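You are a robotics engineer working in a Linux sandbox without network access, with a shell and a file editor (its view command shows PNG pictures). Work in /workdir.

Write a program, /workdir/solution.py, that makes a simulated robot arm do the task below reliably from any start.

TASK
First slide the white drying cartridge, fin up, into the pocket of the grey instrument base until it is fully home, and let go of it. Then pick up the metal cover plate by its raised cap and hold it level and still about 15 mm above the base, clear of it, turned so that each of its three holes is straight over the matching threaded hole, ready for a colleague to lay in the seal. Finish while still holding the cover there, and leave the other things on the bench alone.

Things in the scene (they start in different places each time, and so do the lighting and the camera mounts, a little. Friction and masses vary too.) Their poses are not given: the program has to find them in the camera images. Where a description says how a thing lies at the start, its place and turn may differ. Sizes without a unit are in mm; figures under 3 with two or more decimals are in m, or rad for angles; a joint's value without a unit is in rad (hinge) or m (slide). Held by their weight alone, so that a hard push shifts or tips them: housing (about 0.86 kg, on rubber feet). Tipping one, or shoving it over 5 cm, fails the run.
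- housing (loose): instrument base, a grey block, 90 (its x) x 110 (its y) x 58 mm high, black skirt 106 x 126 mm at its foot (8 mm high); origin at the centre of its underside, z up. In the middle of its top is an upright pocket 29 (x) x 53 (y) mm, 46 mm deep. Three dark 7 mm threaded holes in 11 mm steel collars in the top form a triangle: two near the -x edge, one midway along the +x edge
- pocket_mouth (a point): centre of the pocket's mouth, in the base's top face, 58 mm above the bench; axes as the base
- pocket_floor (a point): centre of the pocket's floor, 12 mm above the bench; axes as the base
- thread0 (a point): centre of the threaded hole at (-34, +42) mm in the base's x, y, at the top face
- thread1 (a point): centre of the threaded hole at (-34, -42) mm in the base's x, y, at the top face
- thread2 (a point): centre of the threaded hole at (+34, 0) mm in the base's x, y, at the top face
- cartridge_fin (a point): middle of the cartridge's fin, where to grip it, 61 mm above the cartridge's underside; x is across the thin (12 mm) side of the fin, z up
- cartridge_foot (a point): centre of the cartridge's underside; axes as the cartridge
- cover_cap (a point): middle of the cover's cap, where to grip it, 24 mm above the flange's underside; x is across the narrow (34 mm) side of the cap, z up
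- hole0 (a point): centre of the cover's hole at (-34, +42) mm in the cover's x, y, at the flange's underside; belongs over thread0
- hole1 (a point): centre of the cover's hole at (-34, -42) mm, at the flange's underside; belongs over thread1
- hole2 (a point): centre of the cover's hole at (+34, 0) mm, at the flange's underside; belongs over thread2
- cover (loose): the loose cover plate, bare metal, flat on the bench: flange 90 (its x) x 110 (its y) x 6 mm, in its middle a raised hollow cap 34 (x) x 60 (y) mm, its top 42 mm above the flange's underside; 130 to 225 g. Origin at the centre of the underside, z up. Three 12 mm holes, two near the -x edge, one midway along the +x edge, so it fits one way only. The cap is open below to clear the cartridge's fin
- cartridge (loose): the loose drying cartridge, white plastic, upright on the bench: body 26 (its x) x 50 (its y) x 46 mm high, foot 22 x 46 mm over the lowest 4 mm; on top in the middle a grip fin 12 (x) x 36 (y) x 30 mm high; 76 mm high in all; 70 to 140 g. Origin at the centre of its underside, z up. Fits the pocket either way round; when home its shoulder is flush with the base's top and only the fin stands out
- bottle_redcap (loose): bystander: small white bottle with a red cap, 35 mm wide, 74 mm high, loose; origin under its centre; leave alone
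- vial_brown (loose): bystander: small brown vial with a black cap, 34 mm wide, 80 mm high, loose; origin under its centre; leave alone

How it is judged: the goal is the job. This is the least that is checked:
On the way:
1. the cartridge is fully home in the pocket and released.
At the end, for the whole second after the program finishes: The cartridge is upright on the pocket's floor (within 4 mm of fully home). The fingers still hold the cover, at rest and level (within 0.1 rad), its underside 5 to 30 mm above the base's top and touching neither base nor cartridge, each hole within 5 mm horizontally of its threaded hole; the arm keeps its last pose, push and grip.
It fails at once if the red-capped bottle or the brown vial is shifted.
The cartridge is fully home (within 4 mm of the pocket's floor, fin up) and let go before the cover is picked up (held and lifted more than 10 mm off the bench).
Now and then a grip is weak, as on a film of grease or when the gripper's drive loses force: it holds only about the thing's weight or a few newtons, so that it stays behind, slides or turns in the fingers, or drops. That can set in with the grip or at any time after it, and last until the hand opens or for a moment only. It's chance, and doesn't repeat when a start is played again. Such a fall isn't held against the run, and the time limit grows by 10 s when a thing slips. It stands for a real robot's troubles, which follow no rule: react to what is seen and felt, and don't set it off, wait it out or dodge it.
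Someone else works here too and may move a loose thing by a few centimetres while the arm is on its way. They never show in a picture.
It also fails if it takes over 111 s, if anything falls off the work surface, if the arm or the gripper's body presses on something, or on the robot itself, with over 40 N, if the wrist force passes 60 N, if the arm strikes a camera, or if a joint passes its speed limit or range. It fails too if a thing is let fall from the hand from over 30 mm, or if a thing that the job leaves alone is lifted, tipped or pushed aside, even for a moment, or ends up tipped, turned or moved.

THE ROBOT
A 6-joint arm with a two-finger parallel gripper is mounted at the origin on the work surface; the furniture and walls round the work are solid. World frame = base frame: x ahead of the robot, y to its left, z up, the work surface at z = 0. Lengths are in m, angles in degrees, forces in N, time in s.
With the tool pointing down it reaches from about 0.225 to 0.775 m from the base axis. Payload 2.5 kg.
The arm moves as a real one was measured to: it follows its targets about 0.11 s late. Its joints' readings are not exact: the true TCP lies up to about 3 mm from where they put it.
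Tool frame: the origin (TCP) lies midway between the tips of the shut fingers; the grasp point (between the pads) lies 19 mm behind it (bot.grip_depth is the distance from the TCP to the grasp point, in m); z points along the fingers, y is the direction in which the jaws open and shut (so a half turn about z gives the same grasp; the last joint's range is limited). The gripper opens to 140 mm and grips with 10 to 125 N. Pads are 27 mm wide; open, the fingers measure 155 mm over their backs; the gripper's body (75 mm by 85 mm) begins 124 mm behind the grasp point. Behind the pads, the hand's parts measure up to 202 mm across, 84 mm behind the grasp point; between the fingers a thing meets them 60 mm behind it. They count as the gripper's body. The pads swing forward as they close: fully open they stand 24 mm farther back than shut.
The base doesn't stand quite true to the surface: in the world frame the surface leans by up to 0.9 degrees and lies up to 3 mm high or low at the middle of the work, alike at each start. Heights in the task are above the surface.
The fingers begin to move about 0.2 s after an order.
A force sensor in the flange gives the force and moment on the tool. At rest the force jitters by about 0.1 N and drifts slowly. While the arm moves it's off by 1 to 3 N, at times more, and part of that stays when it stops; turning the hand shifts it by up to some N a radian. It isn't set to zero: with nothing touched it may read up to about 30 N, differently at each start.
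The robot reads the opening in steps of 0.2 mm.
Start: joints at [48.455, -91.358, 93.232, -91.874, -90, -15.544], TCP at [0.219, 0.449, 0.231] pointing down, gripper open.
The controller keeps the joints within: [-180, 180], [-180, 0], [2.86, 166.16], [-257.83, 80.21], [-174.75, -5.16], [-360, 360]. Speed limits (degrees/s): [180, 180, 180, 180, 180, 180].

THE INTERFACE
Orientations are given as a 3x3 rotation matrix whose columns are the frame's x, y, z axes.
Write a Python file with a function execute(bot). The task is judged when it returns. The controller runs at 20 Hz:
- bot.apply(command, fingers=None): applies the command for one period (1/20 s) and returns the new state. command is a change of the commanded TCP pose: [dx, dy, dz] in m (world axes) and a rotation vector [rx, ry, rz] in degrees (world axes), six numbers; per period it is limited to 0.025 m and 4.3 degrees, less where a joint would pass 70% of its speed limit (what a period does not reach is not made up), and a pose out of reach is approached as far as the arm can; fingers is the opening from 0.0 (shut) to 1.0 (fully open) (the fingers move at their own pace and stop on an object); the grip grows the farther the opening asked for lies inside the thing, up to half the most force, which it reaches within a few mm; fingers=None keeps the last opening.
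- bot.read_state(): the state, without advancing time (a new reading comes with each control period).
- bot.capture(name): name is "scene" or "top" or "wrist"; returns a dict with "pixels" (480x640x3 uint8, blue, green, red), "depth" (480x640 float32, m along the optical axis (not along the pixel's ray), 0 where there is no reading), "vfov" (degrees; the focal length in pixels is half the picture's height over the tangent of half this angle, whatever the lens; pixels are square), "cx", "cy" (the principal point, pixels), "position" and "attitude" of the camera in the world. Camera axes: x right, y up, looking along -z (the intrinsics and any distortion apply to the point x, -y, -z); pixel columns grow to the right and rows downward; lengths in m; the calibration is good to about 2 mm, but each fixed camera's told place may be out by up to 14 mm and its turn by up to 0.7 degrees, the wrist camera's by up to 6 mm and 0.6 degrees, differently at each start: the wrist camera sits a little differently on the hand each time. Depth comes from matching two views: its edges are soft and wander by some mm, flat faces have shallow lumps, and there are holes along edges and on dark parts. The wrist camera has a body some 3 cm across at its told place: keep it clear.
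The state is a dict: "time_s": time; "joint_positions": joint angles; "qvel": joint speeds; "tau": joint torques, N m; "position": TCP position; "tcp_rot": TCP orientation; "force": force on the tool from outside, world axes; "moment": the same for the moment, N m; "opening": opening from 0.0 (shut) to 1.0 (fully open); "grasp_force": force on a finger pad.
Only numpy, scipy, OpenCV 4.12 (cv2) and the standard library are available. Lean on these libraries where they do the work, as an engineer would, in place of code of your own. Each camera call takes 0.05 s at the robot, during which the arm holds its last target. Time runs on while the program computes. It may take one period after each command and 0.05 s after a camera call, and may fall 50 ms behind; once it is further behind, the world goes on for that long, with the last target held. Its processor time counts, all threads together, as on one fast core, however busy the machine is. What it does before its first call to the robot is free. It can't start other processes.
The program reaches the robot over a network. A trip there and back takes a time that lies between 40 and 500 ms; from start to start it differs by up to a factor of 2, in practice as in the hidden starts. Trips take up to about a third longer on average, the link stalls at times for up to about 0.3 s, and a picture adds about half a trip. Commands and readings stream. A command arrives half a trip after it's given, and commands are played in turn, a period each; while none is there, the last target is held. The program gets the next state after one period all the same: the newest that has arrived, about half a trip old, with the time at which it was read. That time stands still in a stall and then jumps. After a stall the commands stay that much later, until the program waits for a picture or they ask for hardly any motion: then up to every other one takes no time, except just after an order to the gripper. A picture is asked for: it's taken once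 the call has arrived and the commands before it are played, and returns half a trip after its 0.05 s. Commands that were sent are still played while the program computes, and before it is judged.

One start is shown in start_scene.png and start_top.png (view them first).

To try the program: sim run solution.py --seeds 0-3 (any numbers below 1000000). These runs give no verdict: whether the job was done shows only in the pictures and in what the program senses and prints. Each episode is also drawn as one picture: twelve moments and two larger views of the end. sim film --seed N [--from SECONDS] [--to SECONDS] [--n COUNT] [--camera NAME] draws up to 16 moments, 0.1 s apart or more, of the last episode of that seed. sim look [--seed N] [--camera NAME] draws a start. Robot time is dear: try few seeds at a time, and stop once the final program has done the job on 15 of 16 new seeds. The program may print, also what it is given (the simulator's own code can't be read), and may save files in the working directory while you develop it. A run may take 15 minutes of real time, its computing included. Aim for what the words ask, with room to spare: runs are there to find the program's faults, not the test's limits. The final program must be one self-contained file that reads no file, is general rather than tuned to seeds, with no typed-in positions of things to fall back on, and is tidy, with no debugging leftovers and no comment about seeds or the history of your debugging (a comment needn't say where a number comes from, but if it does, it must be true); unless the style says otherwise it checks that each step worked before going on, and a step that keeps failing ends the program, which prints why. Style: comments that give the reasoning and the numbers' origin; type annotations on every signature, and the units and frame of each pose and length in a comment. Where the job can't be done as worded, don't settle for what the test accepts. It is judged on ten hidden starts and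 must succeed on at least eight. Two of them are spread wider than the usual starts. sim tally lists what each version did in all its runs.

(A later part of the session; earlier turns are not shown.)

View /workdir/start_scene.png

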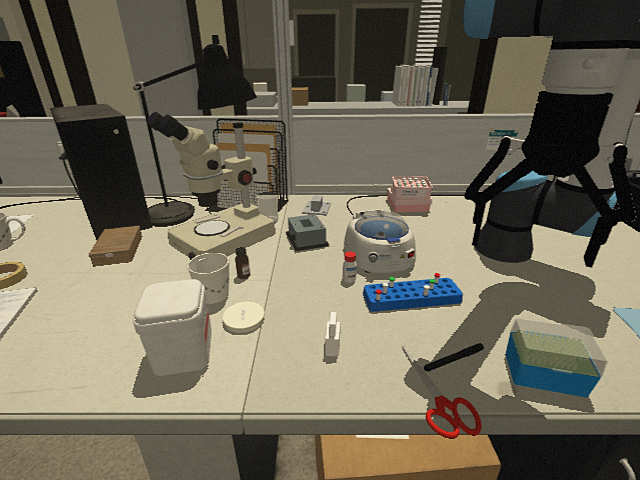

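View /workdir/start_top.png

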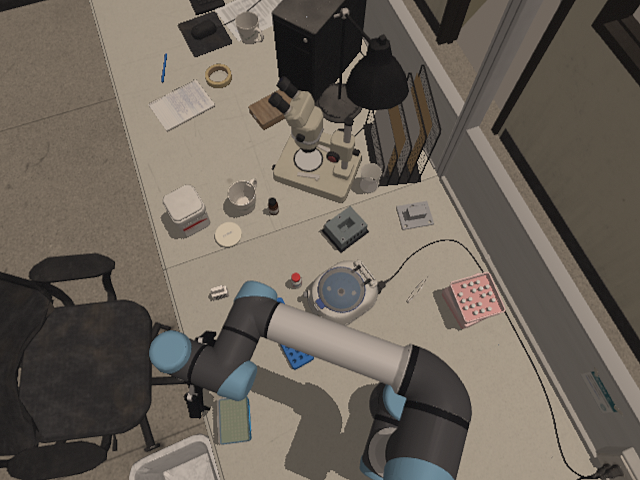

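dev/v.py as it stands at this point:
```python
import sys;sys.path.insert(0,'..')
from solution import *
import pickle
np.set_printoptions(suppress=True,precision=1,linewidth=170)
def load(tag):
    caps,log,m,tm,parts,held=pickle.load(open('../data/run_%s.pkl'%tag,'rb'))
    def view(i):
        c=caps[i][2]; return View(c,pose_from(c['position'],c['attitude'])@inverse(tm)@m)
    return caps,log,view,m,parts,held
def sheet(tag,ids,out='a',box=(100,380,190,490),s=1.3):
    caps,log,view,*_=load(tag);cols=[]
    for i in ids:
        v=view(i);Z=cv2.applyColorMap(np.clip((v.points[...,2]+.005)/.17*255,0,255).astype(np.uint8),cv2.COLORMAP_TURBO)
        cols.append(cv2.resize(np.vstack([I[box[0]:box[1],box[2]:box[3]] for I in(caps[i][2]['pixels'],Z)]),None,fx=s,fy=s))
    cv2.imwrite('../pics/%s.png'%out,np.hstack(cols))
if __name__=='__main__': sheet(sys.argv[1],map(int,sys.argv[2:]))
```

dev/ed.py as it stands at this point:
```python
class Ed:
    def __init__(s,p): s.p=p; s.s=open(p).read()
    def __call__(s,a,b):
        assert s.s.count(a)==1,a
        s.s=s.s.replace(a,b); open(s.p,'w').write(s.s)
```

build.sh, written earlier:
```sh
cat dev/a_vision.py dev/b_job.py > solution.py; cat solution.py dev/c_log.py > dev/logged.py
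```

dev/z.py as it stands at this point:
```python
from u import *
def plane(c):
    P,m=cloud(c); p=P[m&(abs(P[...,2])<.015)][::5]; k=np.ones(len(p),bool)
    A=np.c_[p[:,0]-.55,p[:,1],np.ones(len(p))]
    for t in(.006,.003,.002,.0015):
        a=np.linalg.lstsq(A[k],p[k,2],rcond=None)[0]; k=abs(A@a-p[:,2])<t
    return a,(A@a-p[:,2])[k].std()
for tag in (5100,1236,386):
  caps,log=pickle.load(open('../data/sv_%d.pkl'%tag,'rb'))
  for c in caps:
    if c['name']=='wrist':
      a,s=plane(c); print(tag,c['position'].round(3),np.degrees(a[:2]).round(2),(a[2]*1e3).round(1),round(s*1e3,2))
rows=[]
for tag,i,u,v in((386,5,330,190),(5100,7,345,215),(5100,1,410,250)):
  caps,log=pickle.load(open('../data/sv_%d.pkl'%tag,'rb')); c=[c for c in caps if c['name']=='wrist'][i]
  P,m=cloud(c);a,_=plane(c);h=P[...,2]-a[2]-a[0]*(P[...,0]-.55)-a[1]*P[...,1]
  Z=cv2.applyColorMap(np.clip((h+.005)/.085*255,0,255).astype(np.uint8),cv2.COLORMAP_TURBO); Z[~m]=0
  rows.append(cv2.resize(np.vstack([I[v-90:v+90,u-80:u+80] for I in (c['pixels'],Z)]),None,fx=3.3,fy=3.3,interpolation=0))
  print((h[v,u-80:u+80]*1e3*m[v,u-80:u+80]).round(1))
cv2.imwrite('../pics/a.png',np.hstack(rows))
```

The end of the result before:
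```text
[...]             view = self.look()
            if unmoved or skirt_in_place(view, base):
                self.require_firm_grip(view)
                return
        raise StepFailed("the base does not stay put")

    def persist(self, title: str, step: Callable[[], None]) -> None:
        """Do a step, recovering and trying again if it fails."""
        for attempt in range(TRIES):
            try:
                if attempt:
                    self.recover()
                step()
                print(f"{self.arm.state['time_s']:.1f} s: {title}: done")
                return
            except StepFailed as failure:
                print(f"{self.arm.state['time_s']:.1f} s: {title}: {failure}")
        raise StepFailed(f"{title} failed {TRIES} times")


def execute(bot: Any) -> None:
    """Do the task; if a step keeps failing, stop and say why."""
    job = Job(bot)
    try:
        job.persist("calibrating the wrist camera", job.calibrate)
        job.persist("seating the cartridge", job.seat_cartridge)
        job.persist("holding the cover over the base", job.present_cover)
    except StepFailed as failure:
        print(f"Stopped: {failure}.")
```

```bash
cd /workdir/dev; python3 -c "
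from v import *
caps,log,view,m,parts,held=load(3373)
print([(round(s['time_s'],1),round(s['grasp_force']),round(s['opening']*140,1)) for c,f,s in log[::5] if 11.5<s['time_s']<14.5 or 22.8<s['time_s']<26])
for i in (5,6,8,9):
  v=view(i);tool=v.camera@inverse(m)
  for dz in (0,.01):
    g=tool@inverse(make_pose((0,0,.0543+dz))@ACROSS); f=refine(v,CARTRIDGE,g,True)
    if f.sound: print(i,(inverse(tool)@f.pose)[:3,3]*1e3);break
"
```

```text
[(11.7, 0, 42.0), (12.0, 0, 42.0), (12.2, 8, 11.5), (12.5, 63, 9.1), (13.2, 9, 11.6), (13.5, 9, 11.6), (13.7, 7, 11.6), (14.0, 8, 11.5), (22.9, 0, 42.0), (23.1, 0, 42.0), (23.3, 0, 42.0), (23.6, 64, 9.1), (24.4, 4, 11.8), (24.6, 4, 11.8), (24.9, 3, 11.8), (25.1, 3, 11.8), (25.9, 3, 11.8)]
5 [-0.2  0.  54. ]
6 [-0.6 -0.2 65.9]
8 [-0.4 -0.  54. ]
9 [-0.6  0.1 66. ]
```

```bash
cd /workdir; PYTHONPATH=dev python3 - <<'E'
from ed import Ed
r=Ed('dev/a_vision.py')
r("makes faces measure 0.5 to 1 mm small on each side.","makes faces measure up to about 1 mm small on each side.")
r('''            guess = frame @ make_pose(turn=UP * quarter * np.pi / 2) @ make_pose((0, -top.y, -top.z))
            fit = refine(view, shape, guess)
''','''            turned = frame @ make_pose(turn=UP * quarter * np.pi / 2)
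            fit = refine(view, shape, turned @ make_pose((0.0, -top.y, -top.z)))
''')
r('''        for quarter in range(4 if top.y else 1):
''','''        for quarter in range(4 if top.y else 1):  # a fallen cartridge's fin may point any way
''')
r("# All sizes are from the task's description.","# Sizes are from the task's description; the pocket's 29 x 53 mm has 3 mm added all round to\n# leave out the bevel on its rim.")
r('''        points, normals = [], []
''','''        points, normals = [], []
''')
r=Ed('dev/b_job.py')
r("# the balls are about that much fatter than the fingers","# the balls are fatter than the fingers")
r('''        others = self.clutter[(np.abs(local) > (body.size[0] / 2 + 0.006, 0.046)).any(axis=1)
                              & (np.hypot(*(self.clutter - first.pose[:3, 3]).T[:2]) > 0.035)]
        things, plan = cKDTree(np.vstack([others, self.tall_things.data])), cKDTree(others[:, :2])
''','''        off_lying = (np.abs(local) > (body.size[0] / 2 + 0.006, 0.046)).any(axis=1)
        off_standing = np.linalg.norm(self.clutter[:, :2] - first.pose[:2, 3], axis=1) > 0.035
        self.clutter = self.clutter[off_lying & off_standing]
        things = cKDTree(np.vstack([self.clutter, self.tall_things.data]))
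        plan = cKDTree(self.clutter[:, :2])
        # Free places (world) to put it: 65 mm leaves room for its length and the fingers.
''')
r('''            held = inverse(lean_there)
        else:''','''            held = inverse(lean_there)
        else:''')
r('''        while self.parts[CARTRIDGE.name].shape is not CARTRIDGE:
            self.stand_up()
''','''        for _ in range(2):  # the first go may only move it to where there is room
            if self.parts[CARTRIDGE.name].shape is not CARTRIDGE:
                self.stand_up()
        if self.parts[CARTRIDGE.name].shape is not CARTRIDGE:
            raise StepFailed("the cartridge is still lying on its side")
''')
r('''                self.require_firm_grip(view)
                return
        raise StepFailed("the base does not stay put")
''','''                self.require_firm_grip(view)
                if self.cover_is_aligned(view):
                    return
        raise StepFailed("the cover does not line up with the base")

    def cover_is_aligned(self, view: View) -> bool:
        """Whether, as just measured, each hole is within 3 mm of being over its thread and
        within 4 mm of the height asked for."""
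        cover = inverse(self.parts[BASE.name].pose) @ self.tool_in(view) @ self.held
        holes = transform(cover, np.c_[HOLES, np.zeros(3)])  # m, base frame
        offset = np.linalg.norm(holes[:, :2] - HOLES, axis=1).max()
        gaps = holes[:, 2] - BASE.height
        print(f"The cover's holes are at most {offset * 1000:.1f} mm off their threads, and "
              f"{gaps.min() * 1000:.1f} to {gaps.max() * 1000:.1f} mm above them.")
        return bool(offset < 0.003 and np.abs(gaps - HOVER).max() < 0.004)
''')
r('''    def wait(self, seconds: float) -> None:
        """Hold the target."""''','''    def wait(self, seconds: float) -> None:
        """Hold the target for a while."""''')
r('''        """One pose (world) per period on a straight line to `goal`, easing in and out."""''','''        """One TCP pose (world) per period on a straight line to `goal` (world), easing in to
        at most `speed` (m/s) and out again."""''')
r("        cruise = max(","        # A steady run smoothed by a window, which is longer (s) the faster the move.\n        cruise = max(")
r("self.surveyed: list[Pose] = []        # world: TCP poses searched from since then","self.surveyed: list[Pose] = []        # world: TCP poses searched from since the last loss")
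E
sh build.sh; awk 'length>100{print FILENAME":"FNR": "length}' solution.py; sim run solution.py --seeds 100-107
```

```text
seed 100: ran (46.45 s, 0.12 s of it while the program computed)
  peaks (forces smoothed over 0.04 s; joint_speed as a share of its limit): {'wrist_N': 10.47, 'joint_speed': 0.42}
  printed:
    2.3 s: calibrating the wrist camera: done
    29.6 s: seating the cartridge: done
    The cover's holes are at most 0.1 mm off their threads, and 14.8 to 14.9 mm above them.
    44.8 s: holding the cover over the base: done
seed 101: ran (51.6 s, 0.13 s of it while the program computed)
  peaks (forces smoothed over 0.04 s; joint_speed as a share of its limit): {'wrist_N': 12.74, 'joint_speed': 0.48}
  printed:
    2.8 s: calibrating the wrist camera: done
    28.2 s: seating the cartridge: done
    The cover's holes are at most 0.2 mm off their threads, and 14.8 to 14.9 mm above them.
    49.7 s: holding the cover over the base: done
seed 102: ran (49.18 s, 0.06 s of it while the program computed)
  peaks (forces smoothed over 0.04 s; joint_speed as a share of its limit): {'wrist_N': 10.45, 'joint_speed': 0.57}; upsets: ['cartridge was moved 26 mm at 4.0 s']
  printed:
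    2.4 s: calibrating the wrist camera: done
    27.9 s: seating the cartridge: done
    The cover's holes are at most 0.2 mm off their threads, and 14.8 to 14.8 mm above them.
    47.4 s: holding the cover over the base: done
seed 103: ran (46.77 s, 0.1 s of it while the program computed)
  peaks (forces smoothed over 0.04 s; joint_speed as a share of its limit): {'wrist_N': 9.87, 'joint_speed': 0.32}; upsets: ['cartridge was moved 18 mm at 5.8 s']
  printed:
    2.4 s: calibrating the wrist camera: done
    28.6 s: seating the cartridge: done
    The cover's holes are at most 0.2 mm off their threads, and 14.8 to 14.8 mm above them.
    45.1 s: holding the cover over the base: done
seed 104: ran (46.83 s, 0.23 s of it while the program computed)
  peaks (forces smoothed over 0.04 s; joint_speed as a share of its limit): {'wrist_N': 11.35, 'joint_speed': 0.34}
  printed:
    2.5 s: calibrating the wrist camera: done
    28.8 s: seating the cartridge: done
    The cover's holes are at most 0.2 mm off their threads, and 14.8 to 14.8 mm above them.
    45.1 s: holding the cover over the base: done
seed 105: ran (71.58 s, 0.34 s of it while the program computed)
  peaks (forces smoothed over 0.04 s; joint_speed as a share of its limit): {'wrist_N': 11.18, 'joint_speed': 0.44}; upsets: ['cartridge was moved 29 mm at 14.2 s']
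  printed:
    2.5 s: calibrating the wrist camera: done
    21.0 s: seating the cartridge: the grip on the cartridge is weak
    48.7 s: seating the cartridge: done
    The cover's holes are at most 0.2 mm off their threads, and 14.8 to 14.9 mm above them.
    69.8 s: holding the cover over the base: done
seed 106: ran (52.72 s, 0.17 s of it while the program computed)
  peaks (forces smoothed over 0.04 s; joint_speed as a share of its limit): {'wrist_N': 12.0, 'joint_speed': 0.42}
  printed:
    3.0 s: calibrating the wrist camera: done
    32.1 s: seating the cartridge: done
    The cover's holes are at most 0.2 mm off their threads, and 14.9 to 14.9 mm above them.
    50.8 s: holding the cover over the base: done
seed 107: ran (51.0 s, 0.12 s of it while the program computed)
  peaks (forces smoothed over 0.04 s; joint_speed as a share of its limit): {'wrist_N': 14.9, 'joint_speed': 0.29}
  printed:
    2.8 s: calibrating the wrist camera: done
    31.3 s: seating the cartridge: done
    The cover's holes are at most 0.2 mm off their threads, and 14.9 to 14.9 mm above them.
    49.1 s: holding the cover over the base: done
seed 100 drawn, picture: /workdir/pics/film_35_100.png
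seed 101 drawn, picture: /workdir/pics/film_35_101.png
seed 102 drawn, picture: /workdir/pics/film_35_102.png
seed 103 drawn, picture: /workdir/pics/film_35_103.png
seed 104 drawn, picture: /workdir/pics/film_35_104.png
seed 105 drawn, picture: /workdir/pics/film_35_105.png
seed 106 drawn, picture: /workdir/pics/film_35_106.png
seed 107 drawn, picture: /workdir/pics/film_35_107.png
8 run
```

```bash
cd /workdir; cat > dev/m.py <<'E'
import sys,glob,cv2,numpy as np
ims=[]
for s in range(int(sys.argv[1]),int(sys.argv[2])+1):
    f=sorted(glob.glob('pics/film_*_%d.png'%s))[-1]; I=cv2.imread(f)
    a=cv2.resize(I[815:975,220:400],None,fx=2.4,fy=2.4,interpolation=cv2.INTER_CUBIC); b=cv2.resize(I[790:990,770:1040],(a.shape[1],320))
    cv2.putText(a,str(s),(5,20),0,.7,(0,0,255),2); ims.append(np.vstack([a,b]))
cv2.imwrite('pics/a.png',np.vstack([np.hstack(ims[i:i+4]) for i in range(0,len(ims),4)]))
E
python3 dev/m.py 100 107
```

View /workdir/pics/a.png

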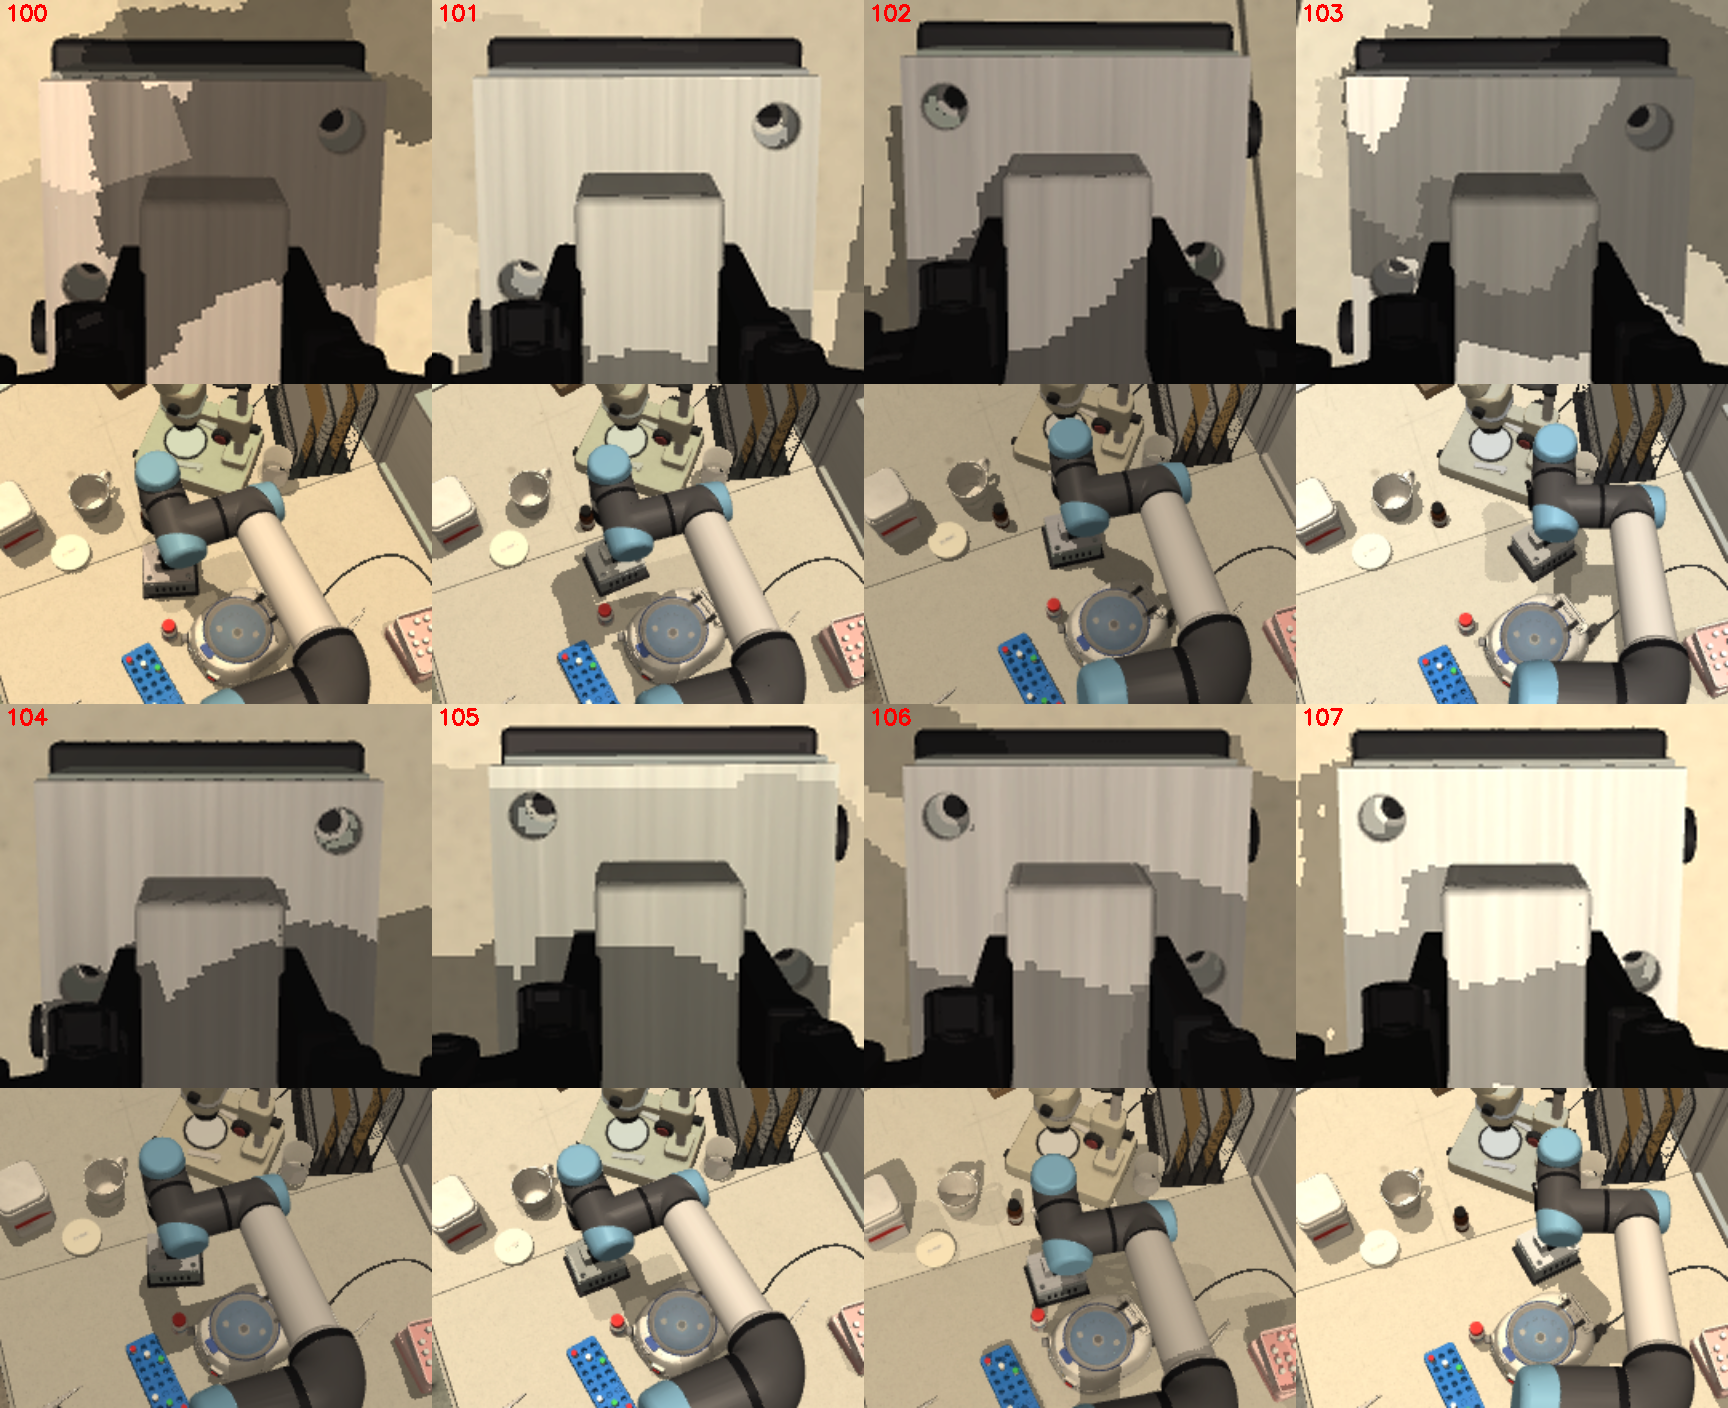

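```bash
cd /workdir; sim run solution.py --seeds 108-115 | grep -v drawn; python3 dev/m.py 108 115
```

View /workdir/pics/a.png

```text
seed 108: ran (45.58 s, 0.15 s of it while the program computed)
  peaks (forces smoothed over 0.04 s; joint_speed as a share of its limit): {'wrist_N': 9.92, 'joint_speed': 0.54}; upsets: ['cartridge was moved 27 mm at 6.0 s']
  printed:
    2.4 s: calibrating the wrist camera: done
    29.4 s: seating the cartridge: done
    The cover's holes are at most 0.1 mm off their threads, and 14.9 to 14.9 mm above them.
    43.9 s: holding the cover over the base: done
seed 109: ran (64.88 s, 0.17 s of it while the program computed)
  peaks (forces smoothed over 0.04 s; joint_speed as a share of its limit): {'wrist_N': 13.67, 'joint_speed': 0.32}
  printed:
    2.8 s: calibrating the wrist camera: done
    14.0 s: seating the cartridge: the grip on the cartridge is weak
    43.9 s: seating the cartridge: done
    The cover's holes are at most 0.3 mm off their threads, and 14.8 to 14.9 mm above them.
    62.9 s: holding the cover over the base: done
seed 110: ran (52.99 s, 0.34 s of it while the program computed)
  peaks (forces smoothed over 0.04 s; joint_speed as a share of its limit): {'wrist_N': 14.4, 'joint_speed': 0.4}
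  printed:
    2.9 s: calibrating the wrist camera: done
    32.9 s: seating the cartridge: done
    The cover's holes are at most 0.2 mm off their threads, and 14.8 to 14.9 mm above them.
    51.1 s: holding the cover over the base: done
seed 111: ran (48.98 s, 0.18 s of it while the program computed)
  peaks (forces smoothed over 0.04 s; joint_speed as a share of its limit): {'wrist_N': 12.77, 'joint_speed': 0.29}
  printed:
    2.5 s: calibrating the wrist camera: done
    28.8 s: seating the cartridge: done
    The cover's holes are at most 0.2 mm off their threads, and 14.8 to 14.9 mm above them.
    47.2 s: holding the cover over the base: done
seed 112: ran (47.85 s, 0.05 s of it while the program computed)
  peaks (forces smoothed over 0.04 s; joint_speed as a share of its limit): {'wrist_N': 9.9, 'joint_speed': 0.42}
  printed:
    2.5 s: calibrating the wrist camera: done
    29.7 s: seating the cartridge: done
    The cover's holes are at most 0.3 mm off their threads, and 14.8 to 14.8 mm above them.
    46.1 s: holding the cover over the base: done
seed 113: ran (50.88 s, 0.06 s of it while the program computed)
  peaks (forces smoothed over 0.04 s; joint_speed as a share of its limit): {'wrist_N': 9.67, 'joint_speed': 0.54}
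  printed:
    2.7 s: calibrating the wrist camera: done
    32.1 s: seating the cartridge: done
    The cover's holes are at most 0.2 mm off their threads, and 14.9 to 14.9 mm above them.
    49.0 s: holding the cover over the base: done
seed 114: ran (51.83 s, 0.24 s of it while the program computed)
  peaks (forces smoothed over 0.04 s; joint_speed as a share of its limit): {'wrist_N': 12.34, 'joint_speed': 0.47}
  printed:
    2.6 s: calibrating the wrist camera: done
    30.6 s: seating the cartridge: done
    The cover's holes are at most 0.2 mm off their threads, and 14.9 to 14.9 mm above them.
    50.0 s: holding the cover over the base: done
seed 115: ran (52.38 s, 0.28 s of it while the program computed)
  peaks (forces smoothed over 0.04 s; joint_speed as a share of its limit): {'wrist_N': 12.61, 'joint_speed': 0.41}
  printed:
    2.7 s: calibrating the wrist camera: done
    30.1 s: seating the cartridge: done
    The cover's holes are at most 0.1 mm off their threads, and 14.8 to 14.9 mm above them.
    50.6 s: holding the cover over the base: done
8 run
```

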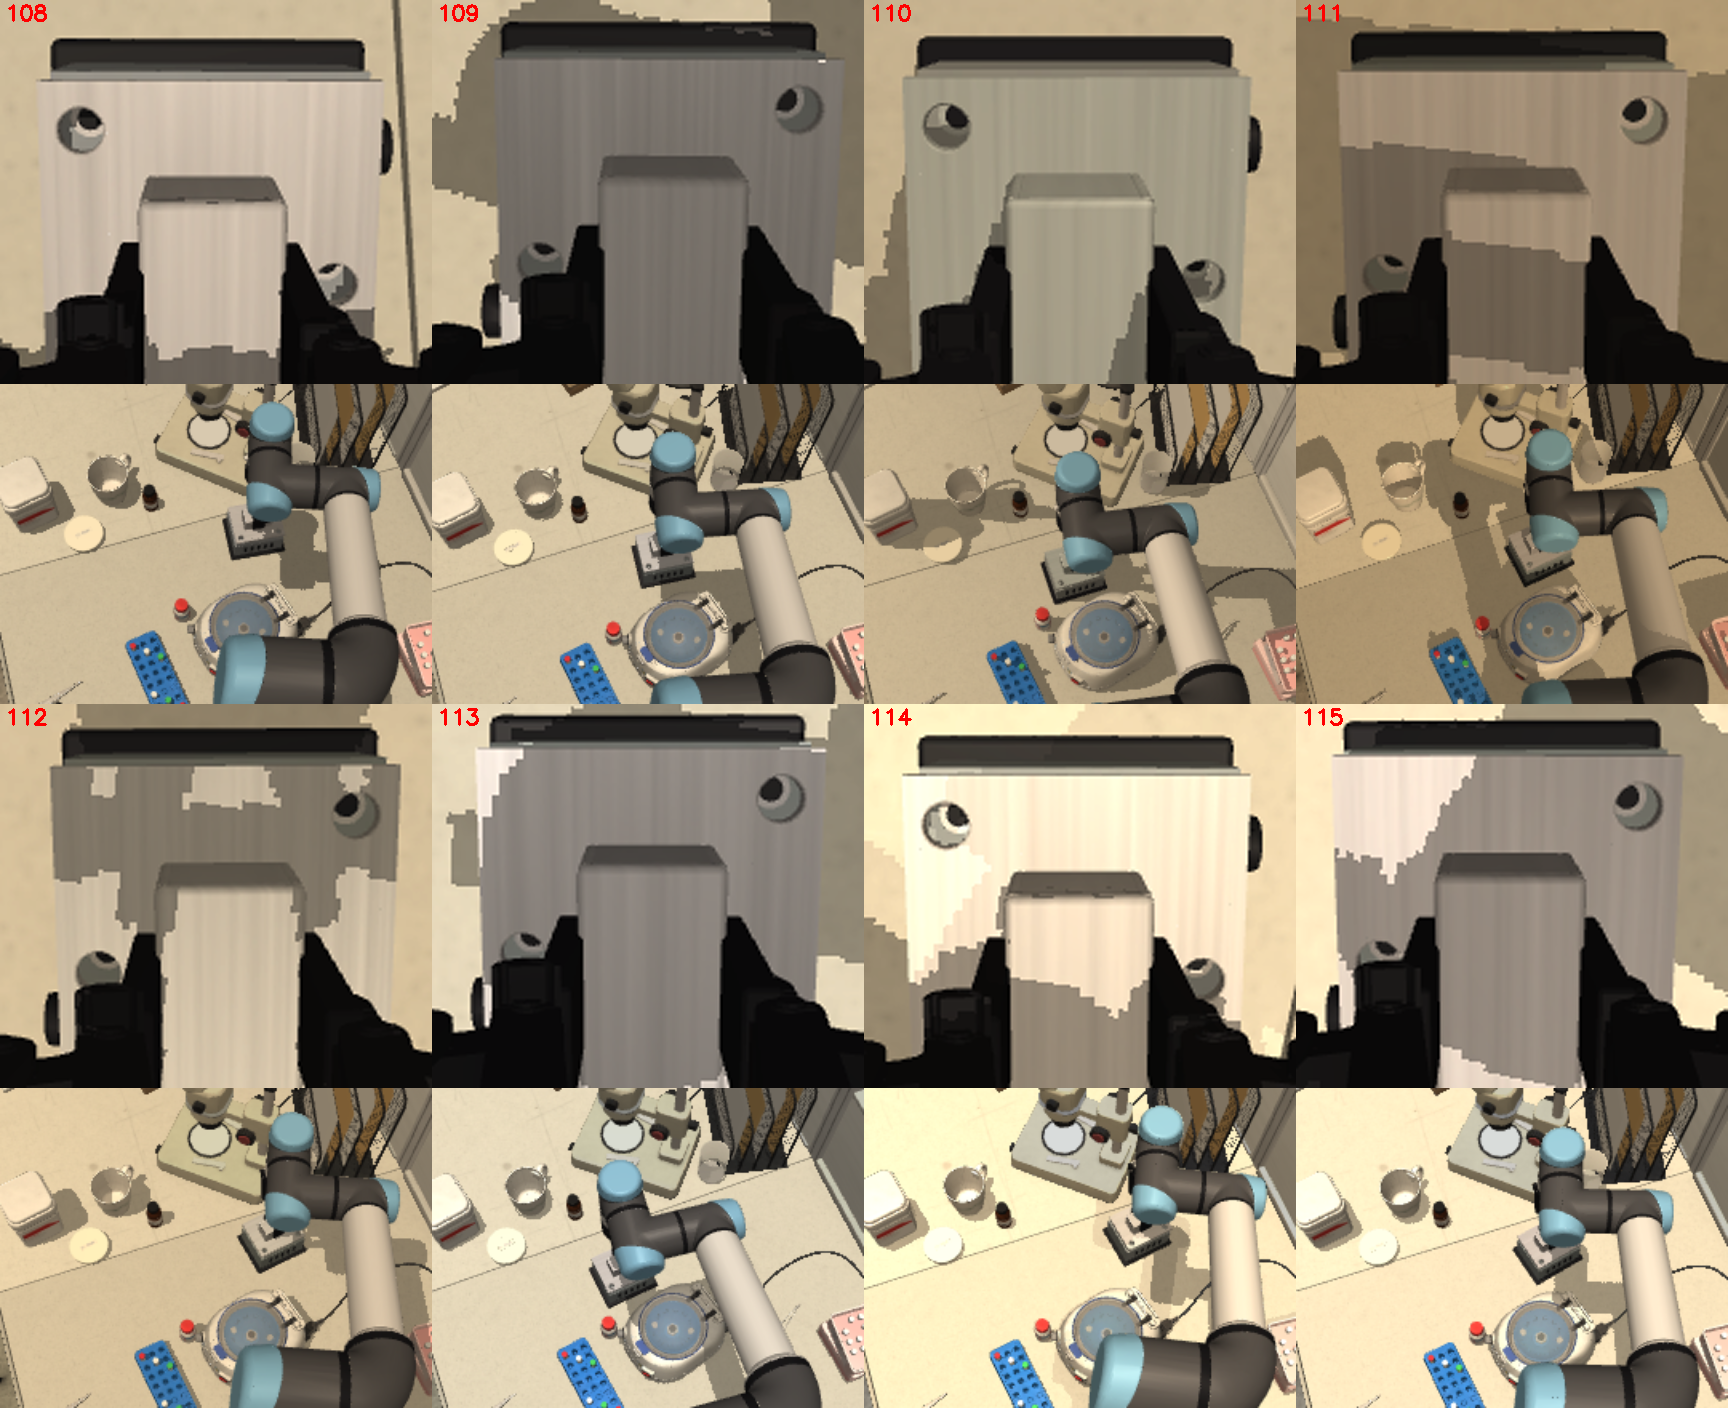

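```bash
cd /workdir/dev; cat > t3.py <<'E'
from v import *
from unittest.mock import MagicMock
caps,log,view,m,parts,held=load(1904)
class B:
    grip_depth=.0188
    def read_state(s): return log[0][2]
    def capture(s,n): return caps[0 if n=='top' else 1][2]
for shape in (CARTRIDGE_FLAT,CARTRIDGE_ON_EDGE):
  for yaw in (0,90,180,270):
    J=Job(B());J.mount=m
    for i in (2,3): J.take_stock(view(i))
    J.parts['cartridge']=Fit(shape,make_pose((.58,.2,.001),UP*np.radians(yaw)))
    J.arm=MagicMock();J.arm.target=survey_pose(.46,.25);out=[]
    J.close_in=lambda n,g,back:out.append(g)
    def pd():
        T=J.holding_at(J.rest);out.append((J.carried is CARTRIDGE,round(np.degrees(np.arccos(-T[2,2]))),round(T[2,3]*1e3)));J.parts['cartridge']=Fit(J.carried,J.rest);J.carried=None
    J.put_down=pd
    for _ in range(2):
        if J.parts['cartridge'].shape is not CARTRIDGE: J.stand_up()
    print(shape.height,yaw,out[1::2],'jaw axis in cartridge',J.held[1,:3])
E
python3 t3.py; cd ..; python3 - <<'E'
import ast
t=ast.parse(open('solution.py').read())
print([f.name for f in ast.walk(t) if isinstance(f,ast.FunctionDef) and (f.returns is None or any(a.annotation is None and a.arg!='self' for a in f.args.args))])
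E
grep -n -i -E 'seed|pickle|debug|[^._a-z]open\(' solution.py; wc -l solution.py; sim tally | tail -40
```

```text
0.026 0 [(True, 45, 22)] jaw axis in cartridge [-0. -1. -0.]
0.026 90 [(False, 1, 17), (True, 45, 22)] jaw axis in cartridge [-0. -1. -0.]
0.026 180 [(True, 45, 22)] jaw axis in cartridge [-0. -1. -0.]
0.026 270 [(False, 1, 17), (True, 45, 22)] jaw axis in cartridge [-0. -1. -0.]
0.05 0 [(True, 45, 22)] jaw axis in cartridge [-1. -0. -0.]
0.05 90 [(False, 1, 21), (True, 45, 22)] jaw axis in cartridge [-1. -0. -0.]
0.05 180 [(True, 45, 22)] jaw axis in cartridge [-1. -0. -0.]
0.05 270 [(False, 1, 21), (True, 45, 22)] jaw axis in cartridge [-1. -0. -0.]
[]
515:    def open(self, opening: float) -> None:
1019 solution.py
versions 1-1: 6 runs
version 2, dev/p1.py: 3 runs, on seeds 0-2; peak wrist force 1 N, highest fall 0 mm, largest shift of a thing to be left alone 0 mm
version 3, dev/logged.py: 2 runs, on seeds 0-1; peak wrist force 13 N, highest fall 0 mm, largest shift of a thing to be left alone 0 mm
version 4, dev/logged.py: 6 runs, on seeds 2-7; peak wrist force 26 N, highest fall 0 mm, largest shift of a thing to be left alone 0 mm
version 5, dev/drop1.py: 2 runs, on seeds 5-6; peak wrist force 54 N, highest fall 87 mm, largest shift of a thing to be left alone 0 mm
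version 6, dev/drop1.py: 2 runs, on seeds 5-6; peak wrist force 26 N, highest fall 80 mm, largest shift of a thing to be left alone 0 mm
version 7, dev/drop2.py: 1 runs, on seeds 8; peak wrist force 13 N, highest fall 166 mm, largest shift of a thing to be left alone 0 mm
version 8, dev/weak.py: 1 runs, on seeds 9; peak wrist force 24 N, highest fall 0 mm, largest shift of a thing to be left alone 0 mm
version 9, dev/drop3.py: 1 runs, on seeds 10; peak wrist force 61 N, highest fall 32 mm, largest shift of a thing to be left alone 0 mm
version 10, dev/drop3.py: 1 runs, on seeds 10; peak wrist force 38 N, highest fall 33 mm, largest shift of a thing to be left alone 0 mm
version 11, dev/drop4.py: 1 runs, on seeds 11; peak wrist force 6 N, highest fall 22 mm, largest shift of a thing to be left alone 0 mm
version 12, dev/drop3.py: 1 runs, on seeds 10; peak wrist force 15 N, highest fall 33 mm, largest shift of a thing to be left alone 0 mm
version 13, solution.py as it stands: 16 runs, on seeds 100-115; peak wrist force 15 N, highest fall 0 mm, largest shift of a thing to be left alone 0 mm
```

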